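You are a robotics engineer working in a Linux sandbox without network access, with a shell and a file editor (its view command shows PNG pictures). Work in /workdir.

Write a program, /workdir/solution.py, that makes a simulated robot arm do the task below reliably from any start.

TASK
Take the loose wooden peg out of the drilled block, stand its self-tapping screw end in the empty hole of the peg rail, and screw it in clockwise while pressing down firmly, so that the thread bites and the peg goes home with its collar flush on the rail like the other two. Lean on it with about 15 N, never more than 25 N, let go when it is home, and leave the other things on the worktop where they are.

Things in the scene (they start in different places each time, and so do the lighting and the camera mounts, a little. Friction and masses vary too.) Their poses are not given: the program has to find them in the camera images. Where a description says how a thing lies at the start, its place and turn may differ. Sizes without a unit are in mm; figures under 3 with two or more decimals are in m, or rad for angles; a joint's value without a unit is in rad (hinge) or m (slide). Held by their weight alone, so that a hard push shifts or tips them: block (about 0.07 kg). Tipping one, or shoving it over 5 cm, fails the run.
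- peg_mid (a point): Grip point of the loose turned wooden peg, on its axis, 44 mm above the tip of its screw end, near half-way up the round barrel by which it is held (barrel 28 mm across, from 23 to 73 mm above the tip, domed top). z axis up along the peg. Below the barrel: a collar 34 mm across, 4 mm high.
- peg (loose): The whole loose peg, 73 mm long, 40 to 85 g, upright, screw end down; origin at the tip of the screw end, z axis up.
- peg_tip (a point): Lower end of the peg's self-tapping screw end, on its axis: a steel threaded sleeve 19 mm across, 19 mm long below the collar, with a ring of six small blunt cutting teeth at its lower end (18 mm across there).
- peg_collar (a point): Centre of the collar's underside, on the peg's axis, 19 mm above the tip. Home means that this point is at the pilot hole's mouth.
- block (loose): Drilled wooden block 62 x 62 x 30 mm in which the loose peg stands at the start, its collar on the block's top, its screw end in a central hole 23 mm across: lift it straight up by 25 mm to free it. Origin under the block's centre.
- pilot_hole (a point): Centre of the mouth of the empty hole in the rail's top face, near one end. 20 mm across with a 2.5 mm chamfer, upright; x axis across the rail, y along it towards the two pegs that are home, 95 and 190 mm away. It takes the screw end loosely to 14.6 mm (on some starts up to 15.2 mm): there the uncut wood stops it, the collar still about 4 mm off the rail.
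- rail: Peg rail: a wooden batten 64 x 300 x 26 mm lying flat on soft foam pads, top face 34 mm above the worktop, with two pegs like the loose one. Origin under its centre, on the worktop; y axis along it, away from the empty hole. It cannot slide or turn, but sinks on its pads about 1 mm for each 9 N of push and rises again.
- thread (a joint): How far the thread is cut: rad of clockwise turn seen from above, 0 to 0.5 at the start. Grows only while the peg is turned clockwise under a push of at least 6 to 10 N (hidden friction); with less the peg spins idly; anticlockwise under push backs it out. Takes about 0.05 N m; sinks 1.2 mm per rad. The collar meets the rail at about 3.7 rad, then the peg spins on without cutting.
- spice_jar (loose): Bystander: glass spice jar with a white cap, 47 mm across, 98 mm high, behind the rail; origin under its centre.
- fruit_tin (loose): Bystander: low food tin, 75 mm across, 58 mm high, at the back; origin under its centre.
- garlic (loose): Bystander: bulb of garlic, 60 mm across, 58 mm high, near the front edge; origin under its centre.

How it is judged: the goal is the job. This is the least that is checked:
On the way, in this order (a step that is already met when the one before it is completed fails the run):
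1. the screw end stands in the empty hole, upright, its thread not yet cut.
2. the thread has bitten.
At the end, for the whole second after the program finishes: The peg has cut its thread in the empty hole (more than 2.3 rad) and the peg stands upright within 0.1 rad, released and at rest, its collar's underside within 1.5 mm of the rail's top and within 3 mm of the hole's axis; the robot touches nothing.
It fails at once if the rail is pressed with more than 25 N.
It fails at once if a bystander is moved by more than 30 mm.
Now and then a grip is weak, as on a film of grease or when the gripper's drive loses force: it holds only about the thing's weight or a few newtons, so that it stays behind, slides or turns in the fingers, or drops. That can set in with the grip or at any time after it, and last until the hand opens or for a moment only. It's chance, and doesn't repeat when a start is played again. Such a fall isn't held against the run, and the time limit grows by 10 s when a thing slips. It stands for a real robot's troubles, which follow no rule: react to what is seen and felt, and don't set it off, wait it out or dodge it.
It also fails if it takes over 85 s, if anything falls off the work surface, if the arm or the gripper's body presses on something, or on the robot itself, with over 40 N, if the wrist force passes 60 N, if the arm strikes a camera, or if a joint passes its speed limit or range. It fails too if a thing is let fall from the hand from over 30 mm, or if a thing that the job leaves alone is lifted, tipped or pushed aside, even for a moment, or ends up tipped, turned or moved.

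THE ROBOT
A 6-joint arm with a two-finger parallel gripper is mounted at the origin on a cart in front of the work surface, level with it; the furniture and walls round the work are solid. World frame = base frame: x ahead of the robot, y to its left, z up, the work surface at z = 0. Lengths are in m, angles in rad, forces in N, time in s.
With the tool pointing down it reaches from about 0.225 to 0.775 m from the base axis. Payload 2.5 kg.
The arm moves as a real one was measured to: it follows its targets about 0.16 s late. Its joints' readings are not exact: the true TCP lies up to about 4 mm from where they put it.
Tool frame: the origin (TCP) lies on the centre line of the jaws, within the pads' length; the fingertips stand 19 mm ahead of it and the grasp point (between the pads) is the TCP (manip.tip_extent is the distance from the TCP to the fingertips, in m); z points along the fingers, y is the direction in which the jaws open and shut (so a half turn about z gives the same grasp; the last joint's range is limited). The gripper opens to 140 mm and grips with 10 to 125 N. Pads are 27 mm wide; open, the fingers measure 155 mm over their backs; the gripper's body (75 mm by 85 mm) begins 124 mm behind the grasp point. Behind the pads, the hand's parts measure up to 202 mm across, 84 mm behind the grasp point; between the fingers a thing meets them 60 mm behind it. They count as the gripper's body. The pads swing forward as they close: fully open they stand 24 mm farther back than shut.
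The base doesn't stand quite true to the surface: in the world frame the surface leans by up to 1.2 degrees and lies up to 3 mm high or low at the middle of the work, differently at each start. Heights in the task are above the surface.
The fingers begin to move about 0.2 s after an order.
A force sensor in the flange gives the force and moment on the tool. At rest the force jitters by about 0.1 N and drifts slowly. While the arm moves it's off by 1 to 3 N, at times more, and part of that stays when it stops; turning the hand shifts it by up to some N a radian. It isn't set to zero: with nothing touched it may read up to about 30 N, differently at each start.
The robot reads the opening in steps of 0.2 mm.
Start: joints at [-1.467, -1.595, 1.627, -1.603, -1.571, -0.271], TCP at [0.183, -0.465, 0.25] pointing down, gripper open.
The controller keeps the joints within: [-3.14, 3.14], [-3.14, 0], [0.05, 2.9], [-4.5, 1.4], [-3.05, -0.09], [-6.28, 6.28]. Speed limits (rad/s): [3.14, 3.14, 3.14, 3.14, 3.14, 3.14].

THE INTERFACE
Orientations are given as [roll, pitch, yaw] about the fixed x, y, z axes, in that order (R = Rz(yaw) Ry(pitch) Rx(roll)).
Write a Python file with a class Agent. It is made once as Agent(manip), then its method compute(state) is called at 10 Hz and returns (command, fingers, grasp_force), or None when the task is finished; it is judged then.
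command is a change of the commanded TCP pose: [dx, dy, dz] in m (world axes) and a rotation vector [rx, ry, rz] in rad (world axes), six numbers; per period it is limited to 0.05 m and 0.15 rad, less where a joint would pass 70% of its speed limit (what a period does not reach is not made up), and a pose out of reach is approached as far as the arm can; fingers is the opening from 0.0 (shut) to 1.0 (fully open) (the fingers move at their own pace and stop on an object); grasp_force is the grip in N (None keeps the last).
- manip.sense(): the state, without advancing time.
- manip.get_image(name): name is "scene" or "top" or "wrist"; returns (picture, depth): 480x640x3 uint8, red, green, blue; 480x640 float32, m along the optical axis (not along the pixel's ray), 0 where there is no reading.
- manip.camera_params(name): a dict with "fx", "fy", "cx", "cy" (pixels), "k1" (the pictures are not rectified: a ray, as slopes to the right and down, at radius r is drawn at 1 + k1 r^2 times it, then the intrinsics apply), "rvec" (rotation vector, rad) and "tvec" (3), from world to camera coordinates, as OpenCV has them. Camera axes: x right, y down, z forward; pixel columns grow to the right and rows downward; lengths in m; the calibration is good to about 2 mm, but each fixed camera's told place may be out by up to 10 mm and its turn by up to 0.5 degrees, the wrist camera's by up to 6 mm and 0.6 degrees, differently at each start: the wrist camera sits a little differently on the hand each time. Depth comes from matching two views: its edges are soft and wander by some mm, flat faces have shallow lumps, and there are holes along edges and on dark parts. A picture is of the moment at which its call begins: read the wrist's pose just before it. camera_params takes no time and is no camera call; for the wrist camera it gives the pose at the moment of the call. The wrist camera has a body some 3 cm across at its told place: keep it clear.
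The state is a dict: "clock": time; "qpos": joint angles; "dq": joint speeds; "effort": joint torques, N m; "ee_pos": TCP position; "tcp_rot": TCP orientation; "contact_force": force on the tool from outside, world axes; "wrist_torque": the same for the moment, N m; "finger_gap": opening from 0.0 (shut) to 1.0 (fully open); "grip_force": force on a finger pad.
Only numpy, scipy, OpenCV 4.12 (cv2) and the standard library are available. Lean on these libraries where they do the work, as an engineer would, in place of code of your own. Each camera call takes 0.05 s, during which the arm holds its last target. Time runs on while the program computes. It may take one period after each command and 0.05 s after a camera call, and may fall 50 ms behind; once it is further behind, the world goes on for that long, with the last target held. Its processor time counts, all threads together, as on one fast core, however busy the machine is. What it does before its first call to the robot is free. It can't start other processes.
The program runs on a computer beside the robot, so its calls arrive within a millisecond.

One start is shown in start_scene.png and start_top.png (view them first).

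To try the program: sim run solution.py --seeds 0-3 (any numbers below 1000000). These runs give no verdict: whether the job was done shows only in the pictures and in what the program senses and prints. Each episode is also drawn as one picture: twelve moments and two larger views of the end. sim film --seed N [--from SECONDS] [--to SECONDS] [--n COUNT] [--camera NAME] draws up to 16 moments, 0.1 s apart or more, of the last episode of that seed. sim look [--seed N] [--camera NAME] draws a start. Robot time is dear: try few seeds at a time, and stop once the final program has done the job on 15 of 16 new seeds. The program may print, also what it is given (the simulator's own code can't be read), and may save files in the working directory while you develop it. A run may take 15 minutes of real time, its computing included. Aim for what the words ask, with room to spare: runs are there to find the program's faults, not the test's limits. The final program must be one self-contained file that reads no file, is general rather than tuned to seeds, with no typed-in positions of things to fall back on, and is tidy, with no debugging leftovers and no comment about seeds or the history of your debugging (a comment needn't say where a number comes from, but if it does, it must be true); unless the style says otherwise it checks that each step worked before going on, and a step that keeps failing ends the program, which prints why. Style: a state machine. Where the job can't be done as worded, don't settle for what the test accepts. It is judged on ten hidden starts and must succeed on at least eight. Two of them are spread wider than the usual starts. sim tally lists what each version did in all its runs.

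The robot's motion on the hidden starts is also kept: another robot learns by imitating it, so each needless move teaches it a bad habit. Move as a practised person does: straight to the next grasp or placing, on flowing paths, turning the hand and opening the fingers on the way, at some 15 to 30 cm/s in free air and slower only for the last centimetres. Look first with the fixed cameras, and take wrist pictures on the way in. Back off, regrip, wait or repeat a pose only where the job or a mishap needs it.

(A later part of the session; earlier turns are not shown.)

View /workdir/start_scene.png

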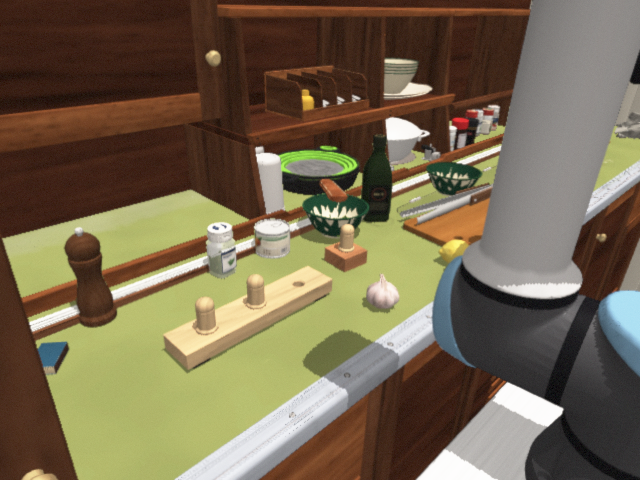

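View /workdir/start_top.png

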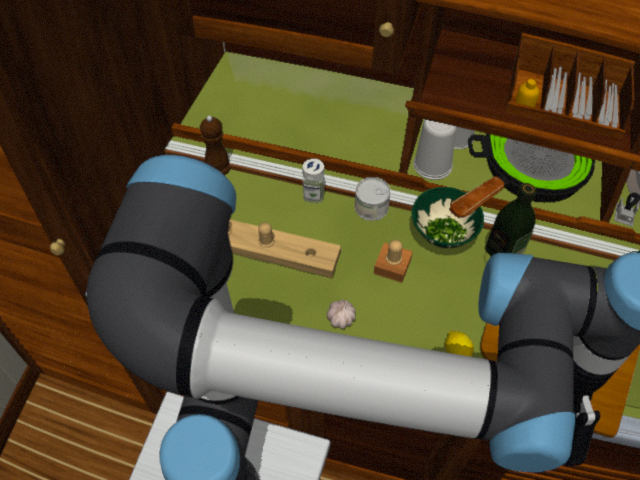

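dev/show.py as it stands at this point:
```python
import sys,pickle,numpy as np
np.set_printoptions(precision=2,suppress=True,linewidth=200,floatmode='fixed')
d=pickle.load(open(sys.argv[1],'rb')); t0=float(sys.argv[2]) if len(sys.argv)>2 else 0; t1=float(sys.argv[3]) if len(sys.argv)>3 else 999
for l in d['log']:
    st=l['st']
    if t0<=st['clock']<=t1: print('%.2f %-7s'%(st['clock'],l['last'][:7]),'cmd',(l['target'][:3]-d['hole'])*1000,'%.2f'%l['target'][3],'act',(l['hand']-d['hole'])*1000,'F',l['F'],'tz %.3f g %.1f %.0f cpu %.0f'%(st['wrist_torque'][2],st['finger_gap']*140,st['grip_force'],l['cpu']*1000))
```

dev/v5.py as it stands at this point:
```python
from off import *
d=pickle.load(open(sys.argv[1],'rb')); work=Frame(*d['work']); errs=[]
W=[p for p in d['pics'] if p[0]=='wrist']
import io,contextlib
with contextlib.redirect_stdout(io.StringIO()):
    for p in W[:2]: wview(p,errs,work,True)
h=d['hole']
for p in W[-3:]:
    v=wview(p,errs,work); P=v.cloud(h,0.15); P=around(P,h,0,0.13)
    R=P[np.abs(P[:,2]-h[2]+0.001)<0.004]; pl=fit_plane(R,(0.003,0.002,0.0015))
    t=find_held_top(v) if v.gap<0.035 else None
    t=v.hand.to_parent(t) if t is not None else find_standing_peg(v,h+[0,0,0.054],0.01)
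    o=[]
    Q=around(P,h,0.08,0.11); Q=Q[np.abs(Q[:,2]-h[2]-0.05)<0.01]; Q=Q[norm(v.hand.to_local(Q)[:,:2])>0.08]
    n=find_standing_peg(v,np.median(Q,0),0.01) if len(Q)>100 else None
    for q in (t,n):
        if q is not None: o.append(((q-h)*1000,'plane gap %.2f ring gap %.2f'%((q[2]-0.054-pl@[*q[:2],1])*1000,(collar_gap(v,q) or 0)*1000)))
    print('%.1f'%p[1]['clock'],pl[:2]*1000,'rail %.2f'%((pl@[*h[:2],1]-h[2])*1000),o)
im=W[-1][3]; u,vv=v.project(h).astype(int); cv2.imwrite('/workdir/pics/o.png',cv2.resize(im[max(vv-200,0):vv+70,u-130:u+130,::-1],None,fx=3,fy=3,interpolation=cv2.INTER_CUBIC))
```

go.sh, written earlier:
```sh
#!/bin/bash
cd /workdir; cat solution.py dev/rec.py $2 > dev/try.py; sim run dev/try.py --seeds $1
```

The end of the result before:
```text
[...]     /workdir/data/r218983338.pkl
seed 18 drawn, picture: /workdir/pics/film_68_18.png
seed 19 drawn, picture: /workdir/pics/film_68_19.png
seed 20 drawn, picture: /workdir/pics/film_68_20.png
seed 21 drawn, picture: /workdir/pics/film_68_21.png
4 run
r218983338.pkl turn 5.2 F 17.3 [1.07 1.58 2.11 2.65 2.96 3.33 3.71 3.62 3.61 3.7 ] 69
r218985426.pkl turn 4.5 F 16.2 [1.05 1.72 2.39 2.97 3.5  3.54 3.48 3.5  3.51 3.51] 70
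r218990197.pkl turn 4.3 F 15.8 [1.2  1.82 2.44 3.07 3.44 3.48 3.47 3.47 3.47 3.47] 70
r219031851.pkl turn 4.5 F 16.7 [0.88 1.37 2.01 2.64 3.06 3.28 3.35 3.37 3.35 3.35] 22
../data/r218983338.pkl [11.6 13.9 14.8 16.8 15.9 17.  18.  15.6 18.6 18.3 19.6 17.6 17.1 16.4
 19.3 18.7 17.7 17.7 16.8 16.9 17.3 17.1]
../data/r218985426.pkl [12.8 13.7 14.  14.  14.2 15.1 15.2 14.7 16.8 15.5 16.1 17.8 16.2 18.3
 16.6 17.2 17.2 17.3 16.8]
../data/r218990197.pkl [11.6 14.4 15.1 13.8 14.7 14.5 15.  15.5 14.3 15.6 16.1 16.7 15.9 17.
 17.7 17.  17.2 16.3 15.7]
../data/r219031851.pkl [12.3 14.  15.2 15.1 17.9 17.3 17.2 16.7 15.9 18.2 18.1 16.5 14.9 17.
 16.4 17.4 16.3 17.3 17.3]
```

```bash
cd /workdir; rm -f data/r*.pkl; sim run solution.py --seeds 1000-1007 | awk '/^ +[0-9.]+ s  [A-Z]+$/{printf "%s@%s ",$3,$1;next}{print}' | grep -v printed
```

```text
seed 1000: ran (13.97 s, 0.12 s of it while the program computed)
  peaks (forces smoothed over 0.04 s; joint_speed as a share of its limit): {'wrist_N': 18.05, 'joint_speed': 0.41}
SURVEY@0.0 REACH@0.0 GRIP@2.9 CARRY@3.4 INSERT@5.3 SCREW@7.2 RELEASE@11.3      12.7 s  the peg is home, its collar 0.91 mm off the rail
seed 1001: ran (13.47 s, 0.12 s of it while the program computed)
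  peaks (forces smoothed over 0.04 s; joint_speed as a share of its limit): {'wrist_N': 17.17, 'joint_speed': 0.41}
SURVEY@0.0 REACH@0.0 GRIP@2.7 CARRY@3.2 INSERT@5.1 SCREW@7.1 RELEASE@10.8      12.2 s  the peg is home, its collar 0.91 mm off the rail
seed 1002: ran (14.77 s, 0.12 s of it while the program computed)
  peaks (forces smoothed over 0.04 s; joint_speed as a share of its limit): {'wrist_N': 22.56, 'joint_speed': 0.41}
SURVEY@0.0 REACH@0.0 GRIP@2.8 CARRY@3.3 INSERT@5.9 SCREW@7.9 RELEASE@12.1      13.5 s  the peg is home, its collar 1.05 mm off the rail
seed 1003: ran (15.01 s, 0.11 s of it while the program computed)
  peaks (forces smoothed over 0.04 s; joint_speed as a share of its limit): {'wrist_N': 19.77, 'joint_speed': 0.41}
SURVEY@0.0 REACH@0.0 GRIP@2.9 CARRY@3.4 INSERT@6.2 SCREW@8.4 RELEASE@12.4      13.7 s  the peg is home, its collar 0.98 mm off the rail
seed 1004: ran (13.82 s, 0.07 s of it while the program computed)
  peaks (forces smoothed over 0.04 s; joint_speed as a share of its limit): {'wrist_N': 17.31, 'joint_speed': 0.41}
SURVEY@0.0 REACH@0.0 GRIP@3.0 CARRY@3.5 INSERT@5.4 SCREW@7.1 RELEASE@11.2      12.5 s  the peg is home, its collar 0.96 mm off the rail
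seed 1005: ran (13.96 s, 0.11 s of it while the program computed)
  peaks (forces smoothed over 0.04 s; joint_speed as a share of its limit): {'wrist_N': 17.37, 'joint_speed': 0.41}
SURVEY@0.0 REACH@0.0 GRIP@2.8 CARRY@3.3 INSERT@5.4 SCREW@7.2 RELEASE@11.3      12.7 s  the peg is home, its collar 1.06 mm off the rail
seed 1006: ran (14.98 s, 0.08 s of it while the program computed)
  peaks (forces smoothed over 0.04 s; joint_speed as a share of its limit): {'wrist_N': 18.77, 'joint_speed': 0.41}
SURVEY@0.0 REACH@0.0 GRIP@2.8 CARRY@3.3 INSERT@6.5 SCREW@8.5 RELEASE@12.3      13.7 s  the peg is home, its collar 0.99 mm off the rail
seed 1007: ran (14.27 s, 0.17 s of it while the program computed)
  peaks (forces smoothed over 0.04 s; joint_speed as a share of its limit): {'wrist_N': 17.39, 'joint_speed': 0.41}
SURVEY@0.0 REACH@0.0 GRIP@3.1 CARRY@3.6 INSERT@5.7 SCREW@7.8 RELEASE@11.6      13.0 s  the peg is home, its collar 0.88 mm off the rail
seed 1000 drawn, picture: /workdir/pics/film_76_1000.png
seed 1001 drawn, picture: /workdir/pics/film_76_1001.png
seed 1002 drawn, picture: /workdir/pics/film_76_1002.png
seed 1003 drawn, picture: /workdir/pics/film_76_1003.png
seed 1004 drawn, picture: /workdir/pics/film_76_1004.png
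seed 1005 drawn, picture: /workdir/pics/film_76_1005.png
seed 1006 drawn, picture: /workdir/pics/film_76_1006.png
seed 1007 drawn, picture: /workdir/pics/film_76_1007.png
8 run
```

```bash
cd /workdir/dev; f(){ ./go.sh $1 $2 | awk '/^ +[0-9.]+ s  [A-Z]+$/{printf "%s@%s ",$3,$1;next}{print}'; }; f 1002; F=$(ls -t ../data/r*.pkl | head -1); python3 show.py $F 4.6 13 | cut -c1-140; python3 v5.py $F
```

View /workdir/pics/film_76_1002.png

```text
seed 1002: ran (14.26 s, 0.11 s of it while the program computed)
  peaks (forces smoothed over 0.04 s; joint_speed as a share of its limit): {'wrist_N': 19.63, 'joint_speed': 0.41}
  printed:
SURVEY@0.0 REACH@0.0 GRIP@2.8 CARRY@3.3 INSERT@5.2 SCREW@7.4 RELEASE@11.6      13.0 s  the peg is home, its collar 1.10 mm off the rail
    /workdir/data/r219440897.pkl
seed 1002 drawn, picture: /workdir/pics/film_77_1002.png
1 run
4.61 CARRY   cmd [ -7.35 -10.29  76.90] 0.45 act [-28.81 -42.26  82.88] F [-1.59 -1.19 -0.16] tz 0.007 g 25.7 68 cpu 2
4.71 CARRY   cmd [-3.12 -2.63 72.84] 0.45 act [-19.21 -28.90  80.91] F [-1.86  0.65  1.32] tz 0.023 g 25.7 68 cpu 0
4.81 CARRY   cmd [-1.46 -0.15 67.10] 0.45 act [-11.53 -17.07  78.22] F [ 0.06  0.77 -0.37] tz 0.008 g 25.7 68 cpu 0
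4.91 CARRY   cmd [-1.14 -0.36 58.06] 0.45 act [-6.14 -8.04 74.59] F [ 1.10  0.73 -0.95] tz 0.038 g 25.7 68 cpu 2
5.01 CARRY   cmd [-0.76 -0.62 51.24] 0.45 act [-3.05 -2.97 69.46] F [ 1.31  0.22 -0.45] tz 0.022 g 25.7 68 cpu 0
5.11 CARRY   cmd [-0.76 -0.62 48.02] 0.45 act [-1.72 -1.13 62.25] F [-0.17  0.68 -0.36] tz 0.039 g 25.7 68 cpu 0
5.21 INSERT  cmd [-0.76 -0.62 46.62] 0.45 act [-1.18 -0.71 55.29] F [-0.57 -0.32 -0.33] tz 0.025 g 25.7 68 cpu 0
5.31 INSERT  cmd [-0.76 -0.62 45.22] 0.45 act [-0.93 -0.62 50.59] F [ 0.34 -1.00 -0.66] tz 0.009 g 25.7 68 cpu 2
5.41 INSERT  cmd [-0.76 -0.62 43.82] 0.45 act [-0.89 -0.60 47.84] F [-0.22 -0.41 -0.35] tz 0.032 g 25.7 68 cpu 0
5.51 INSERT  cmd [-0.76 -0.62 42.53] 0.45 act [-0.84 -0.61 46.05] F [ 0.08 -0.34 -0.11] tz 0.019 g 25.7 68 cpu 3
5.61 INSERT  cmd [-0.76 -0.62 41.50] 0.45 act [-0.80 -0.62 44.59] F [-0.41 -0.02  1.20] tz 0.022 g 25.7 68 cpu 0
5.71 INSERT  cmd [-0.83 -0.63 40.26] 0.45 act [-0.96 -0.67 43.24] F [-2.52 -0.28  1.51] tz 0.001 g 25.7 68 cpu 0
5.81 INSERT  cmd [-0.95 -0.70 39.99] 0.51 act [-1.01 -0.69 42.07] F [-3.94 -0.43  5.63] tz 0.011 g 25.7 68 cpu 0
5.91 INSERT  cmd [-1.11 -0.78 39.93] 0.57 act [-0.94 -0.73 41.21] F [-4.58 -0.91 10.30] tz -0.007 g 25.7 69 cpu 1
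6.01 INSERT  cmd [-1.33 -0.88 39.60] 0.63 act [-0.89 -0.91 40.79] F [-6.02 -1.11 11.66] tz -0.022 g 25.7 69 cpu 0
6.11 INSERT  cmd [-1.52 -1.08 39.45] 0.69 act [-0.96 -1.15 40.59] F [-5.33 -3.62 12.65] tz -0.068 g 25.7 69 cpu 3
6.21 INSERT  cmd [-1.70 -1.24 39.41] 0.75 act [-1.06 -1.30 40.40] F [-5.23 -2.86 13.51] tz -0.080 g 25.7 69 cpu 0
6.31 INSERT  cmd [-1.89 -1.39 39.21] 0.81 act [-1.23 -1.47 40.22] F [-5.57 -2.66 13.38] tz -0.059 g 25.7 69 cpu 2
6.41 INSERT  cmd [-2.00 -1.44 37.81] 0.81 act [-2.03 -1.20 39.31] F [-3.08 -1.47 -0.80] tz 0.003 g 25.7 68 cpu 1
6.51 INSERT  cmd [-2.12 -1.46 36.41] 0.81 act [-2.12 -1.34 39.01] F [-3.41 -0.43  0.74] tz -0.006 g 25.7 68 cpu 0
6.61 INSERT  cmd [-2.22 -1.46 35.22] 0.81 act [-2.19 -1.35 38.19] F [-2.94 -0.17  1.02] tz 0.013 g 25.7 68 cpu 2
6.71 INSERT  cmd [-2.30 -1.46 33.99] 0.81 act [-2.27 -1.37 36.99] F [-2.72 -0.00  0.65] tz 0.019 g 25.7 68 cpu 2
6.81 INSERT  cmd [-2.32 -1.46 32.59] 0.81 act [-2.33 -1.39 35.78] F [-1.46 -0.05 -0.02] tz 0.015 g 25.7 68 cpu 0
6.91 INSERT  cmd [-2.38 -1.48 31.42] 0.81 act [-2.38 -1.41 34.54] F [-2.01 -0.60  0.62] tz 0.009 g 25.7 68 cpu 0
7.01 INSERT  cmd [-2.43 -1.50 30.02] 0.81 act [-2.41 -1.43 33.25] F [-1.97 -0.72  0.14] tz 0.013 g 25.7 68 cpu 0
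7.11 INSERT  cmd [-2.46 -1.51 28.64] 0.81 act [-2.44 -1.44 32.00] F [-1.46 -0.66 -0.41] tz 0.029 g 25.7 68 cpu 2
7.21 INSERT  cmd [-2.52 -1.53 27.95] 0.81 act [-2.45 -1.46 30.70] F [-2.25 -0.49  2.53] tz 0.015 g 25.7 68 cpu 0
7.31 INSERT  cmd [-2.65 -1.49 27.77] 0.81 act [-2.39 -1.48 29.62] F [-3.63  1.08  7.49] tz 0.008 g 25.7 69 cpu 2
7.41 SCREW   cmd [-2.68 -1.46 27.64] 0.77 act [-2.36 -1.48 28.90] F [-4.95  1.31 11.08] tz 0.012 g 25.7 69 cpu 92
7.56 SCREW   cmd [-2.73 -1.40 27.44] 0.69 act [-2.36 -1.46 28.50] F [-5.47  1.86 12.99] tz 0.028 g 25.7 70 cpu 0
7.66 SCREW   cmd [-2.80 -1.31 27.23] 0.57 act [-2.36 -1.41 28.37] F [-5.23  2.15 14.03] tz 0.047 g 25.7 70 cpu 1
7.76 SCREW   cmd [-2.86 -1.20 27.08] 0.44 act [-2.37 -1.35 28.22] F [-5.02  2.21 14.77] tz 0.040 g 25.7 70 cpu 2
7.86 SCREW   cmd [-2.90 -1.09 26.93] 0.31 act [-2.40 -1.25 28.06] F [-5.08  2.91 15.69] tz 0.069 g 25.7 70 cpu 1
7.96 SCREW   cmd [-2.93 -0.97 26.78] 0.18 act [-2.43 -1.16 27.91] F [-4.73  0.81 15.16] tz 0.056 g 25.7 70 cpu 0
8.06 SCREW   cmd [-2.95 -0.84 26.57] 0.05 act [-2.45 -1.08 27.79] F [-3.82  0.93 14.49] tz 0.052 g 25.7 70 cpu 0
8.16 SCREW   cmd [-2.95 -0.72 26.43] -0.08 act [-2.49 -1.01 27.63] F [-2.87  0.87 15.12] tz 0.054 g 25.7 70 cpu 0
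8.26 SCREW   cmd [-2.93 -0.60 26.28] -0.21 act [-2.48 -0.91 27.49] F [-3.95  0.68 15.38] tz 0.047 g 25.7 70 cpu 4
8.36 SCREW   cmd [-2.89 -0.48 26.12] -0.34 act [-2.48 -0.84 27.34] F [-4.30  0.09 15.96] tz 0.039 g 25.7 70 cpu 0
8.46 SCREW   cmd [-2.84 -0.36 25.97] -0.47 act [-2.48 -0.76 27.19] F [-4.03 -0.53 16.03] tz 0.055 g 25.7 70 cpu 0
8.56 SCREW   cmd [-2.78 -0.26 25.81] -0.60 act [-2.46 -0.65 27.05] F [-2.63 -1.70 16.40] tz 0.034 g 25.7 70 cpu 0
8.66 SCREW   cmd [-2.70 -0.16 25.65] -0.73 act [-2.43 -0.55 26.89] F [-2.59 -1.37 16.95] tz 0.028 g 25.7 70 cpu 0
8.76 SCREW   cmd [-2.62 -0.07 25.50] -0.86 act [-2.40 -0.47 26.73] F [-2.48 -1.57 16.78] tz 0.045 g 25.7 70 cpu 0
8.86 SCREW   cmd [-2.52  0.00 25.34] -0.99 act [-2.35 -0.41 26.58] F [-3.35 -3.19 17.45] tz 0.048 g 25.7 70 cpu 0
8.96 SCREW   cmd [-2.41  0.06 25.20] -1.12 act [-2.31 -0.34 26.42] F [-4.09 -3.02 17.68] tz 0.026 g 25.7 70 cpu 0
9.06 SCREW   cmd [-2.29  0.11 25.04] -1.25 act [-2.25 -0.26 26.25] F [-4.72 -3.36 17.45] tz 0.040 g 25.7 70 cpu 0
9.16 SCREW   cmd [-2.17  0.14 24.95] -1.38 act [-2.18 -0.20 26.10] F [-4.65 -3.19 18.21] tz 0.026 g 25.7 70 cpu 0
9.26 SCREW   cmd [-2.05  0.15 24.82] -1.51 act [-2.12 -0.15 25.93] F [-6.34 -4.23 18.11] tz 0.018 g 25.7 70 cpu 0
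9.36 SCREW   cmd [-1.93  0.15 24.67] -1.64 act [-2.03 -0.09 25.80] F [-4.88 -3.37 17.84] tz 0.016 g 25.7 70 cpu 3
9.46 SCREW   cmd [-1.80  0.14 24.54] -1.77 act [-1.95 -0.06 25.65] F [-6.54 -5.14 17.86] tz 0.024 g 25.7 70 cpu 0
9.56 SCREW   cmd [-1.69  0.10 24.46] -1.90 act [-1.87 -0.04 25.49] F [-6.45 -5.77 18.54] tz 0.012 g 25.7 70 cpu 0
9.66 SCREW   cmd [-1.57  0.06 24.34] -2.03 act [-1.79 -0.02 25.34] F [-6.96 -3.51 17.74] tz -0.000 g 25.7 70 cpu 2
9.76 SCREW   cmd [-1.46 -0.01 24.55] -2.16 act [-1.69 -0.02 25.21] F [-7.32 -4.76 19.10] tz 0.010 g 25.7 70 cpu 0
9.86 SCREW   cmd [-1.37 -0.08 24.61] -2.29 act [-1.60 -0.04 25.12] F [-9.33 -4.37 18.73] tz 0.017 g 25.7 70 cpu 0
9.96 SCREW   cmd [-1.28 -0.17 24.56] -2.42 act [-1.51 -0.10 25.14] F [-8.39 -4.83 17.48] tz 0.030 g 25.7 70 cpu 2
10.06 SCREW   cmd [-1.21 -0.26 24.55] -2.55 act [-1.45 -0.11 25.16] F [-8.66 -4.79 15.93] tz 0.011 g 25.7 70 cpu 85
10.21 SCREW   cmd [-1.15 -0.36 24.56] -2.68 act [-1.35 -0.17 25.12] F [-10.15  -5.18  16.51] tz 0.002 g 25.7 70 cpu 0
10.31 SCREW   cmd [-1.11 -0.47 24.56] -2.81 act [-1.29 -0.21 25.11] F [-10.07  -3.72  15.45] tz 0.017 g 25.7 70 cpu 2
10.41 SCREW   cmd [-1.07 -0.58 24.56] -2.94 act [-1.24 -0.28 25.10] F [-10.28  -3.99  15.60] tz 0.018 g 25.7 70 cpu 0
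10.51 SCREW   cmd [-1.06 -0.70 24.56] -3.07 act [-1.20 -0.36 25.09] F [-10.49  -3.14  15.91] tz 0.019 g 25.7 70 cpu 1
10.61 SCREW   cmd [-1.06 -0.81 24.56] -3.20 act [-1.15 -0.45 25.10] F [-9.96 -3.21 15.87] tz -0.003 g 25.7 70 cpu 0
10.71 SCREW   cmd [-1.07 -0.93 24.56] -3.33 act [-1.11 -0.54 25.11] F [-10.40  -1.76  15.30] tz -0.005 g 25.7 70 cpu 0
10.81 SCREW   cmd [-1.10 -1.04 24.56] -3.46 act [-1.11 -0.64 25.10] F [-10.93  -2.43  15.36] tz 0.010 g 25.7 70 cpu 0
10.91 SCREW   cmd [-1.15 -1.15 24.56] -3.59 act [-1.10 -0.74 25.10] F [-10.33  -1.67  16.29] tz 0.010 g 25.7 70 cpu 0
11.01 SCREW   cmd [-1.20 -1.25 24.56] -3.72 act [-1.12 -0.85 25.10] F [-10.91  -1.09  15.40] tz 0.029 g 25.7 70 cpu 0
11.11 SCREW   cmd [-1.27 -1.34 24.56] -3.85 act [-1.14 -0.94 25.11] F [-12.57  -1.23  15.48] tz 0.010 g 25.7 70 cpu 2
11.21 SCREW   cmd [-1.36 -1.43 24.53] -3.98 act [-1.19 -1.04 25.11] F [-10.43  -2.57  14.69] tz 0.025 g 25.7 70 cpu 3
11.31 SCREW   cmd [-1.45 -1.50 24.47] -4.11 act [-1.23 -1.13 25.11] F [-11.05  -2.41  14.22] tz 0.024 g 25.7 70 cpu 0
11.41 SCREW   cmd [-1.52 -1.54 24.50] -4.20 act [-1.30 -1.21 25.09] F [-10.97  -0.89  16.60] tz 0.044 g 25.7 70 cpu 0
11.51 SCREW   cmd [-1.55 -1.56 24.50] -4.25 act [-1.37 -1.28 25.06] F [-11.73   1.17  16.69] tz 0.045 g 25.7 70 cpu 0
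11.61 RELEASE cmd [-1.55 -1.56 27.98] -4.25 act [-1.44 -1.32 25.06] F [-11.03  -0.15  15.67] tz 0.027 g 25.7 70 cpu 3
11.71 RELEASE cmd [-1.55 -1.56 27.98] -4.25 act [-1.55 -1.33 25.32] F [-10.44  -0.21  11.61] tz 0.020 g 25.7 70 cpu 0
11.81 RELEASE cmd [-1.55 -1.56 27.98] -4.25 act [-1.63 -1.39 26.75] F [-6.99 -0.48  4.40] tz -0.008 g 25.7 69 cpu 0
11.91 RELEASE cmd [-1.55 -1.56 30.99] -4.25 act [-1.51 -1.55 27.59] F [-4.02 -2.10 -0.19] tz 0.006 g 48.0 0 cpu 75
12.06 RELEASE cmd [-1.55 -1.56 39.98] -4.25 act [-1.60 -1.55 28.16] F [-3.45 -2.59 -0.50] tz -0.010 g 60.0 0 cpu 0
12.16 RELEASE cmd [-1.55 -1.56 54.96] -4.25 act [-1.69 -1.50 30.39] F [-4.67 -2.93 -1.10] tz -0.018 g 60.0 0 cpu 2
12.26 RELEASE cmd [-1.55 -1.56 70.56] -4.25 act [-1.71 -1.51 36.89] F [-4.16 -3.92 -0.90] tz -0.010 g 60.0 0 cpu 0
12.36 RELEASE cmd [-1.55 -1.56 82.67] -4.25 act [-1.54 -1.57 48.44] F [-4.08 -3.94 -0.34] tz -0.003 g 60.0 0 cpu 0
12.46 RELEASE cmd [-1.55 -1.56 91.27] -4.25 act [-1.34 -1.63 62.45] F [-2.53 -1.27 -0.03] tz -0.014 g 60.0 0 cpu 0
12.56 RELEASE cmd [-1.55 -1.56 96.37] -4.25 act [-1.25 -1.64 75.43] F [-3.80 -2.06  0.14] tz -0.004 g 60.0 0 cpu 0
12.66 RELEASE cmd [-1.55 -1.56 97.98] -4.25 act [-1.30 -1.64 85.61] F [-3.61 -2.63  0.13] tz -0.011 g 60.0 0 cpu 0
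12.76 RELEASE cmd [-1.55 -1.56 97.98] -4.25 act [-1.35 -1.61 92.51] F [-3.80 -1.76  0.09] tz -0.017 g 60.0 0 cpu 0
12.86 RELEASE cmd [-1.55 -1.56 97.98] -4.25 act [-1.42 -1.59 96.11] F [-3.35 -2.06 -0.23] tz -0.019 g 60.0 0 cpu 0
12.96 RELEASE cmd [-1.55 -1.56 97.98] -4.25 act [-1.50 -1.57 97.44] F [-3.02 -2.52 -0.35] tz -0.009 g 60.0 0 cpu 0
7.4 [-6.88 -3.99] rail -0.42 [(array([-1.72, -0.79, 56.99]), 'plane gap 3.39 ring gap 3.38'), (array([ 5.63, 93.86, 53.16]), 'plane gap -0.01 ring gap 0.01')]
10.1 [ 5.04 10.18] rail -0.94 [(array([-1.91, -0.88, 53.23]), 'plane gap 0.19 ring gap 0.20')]
11.9 [ 2.87 -7.97] rail 0.87 [(array([-2.95, -0.54, 55.96]), 'plane gap 1.10 ring gap 1.10'), (array([ 5.09, 93.9 , 54.14]), 'plane gap 0.00 ring gap 0.01')]
```

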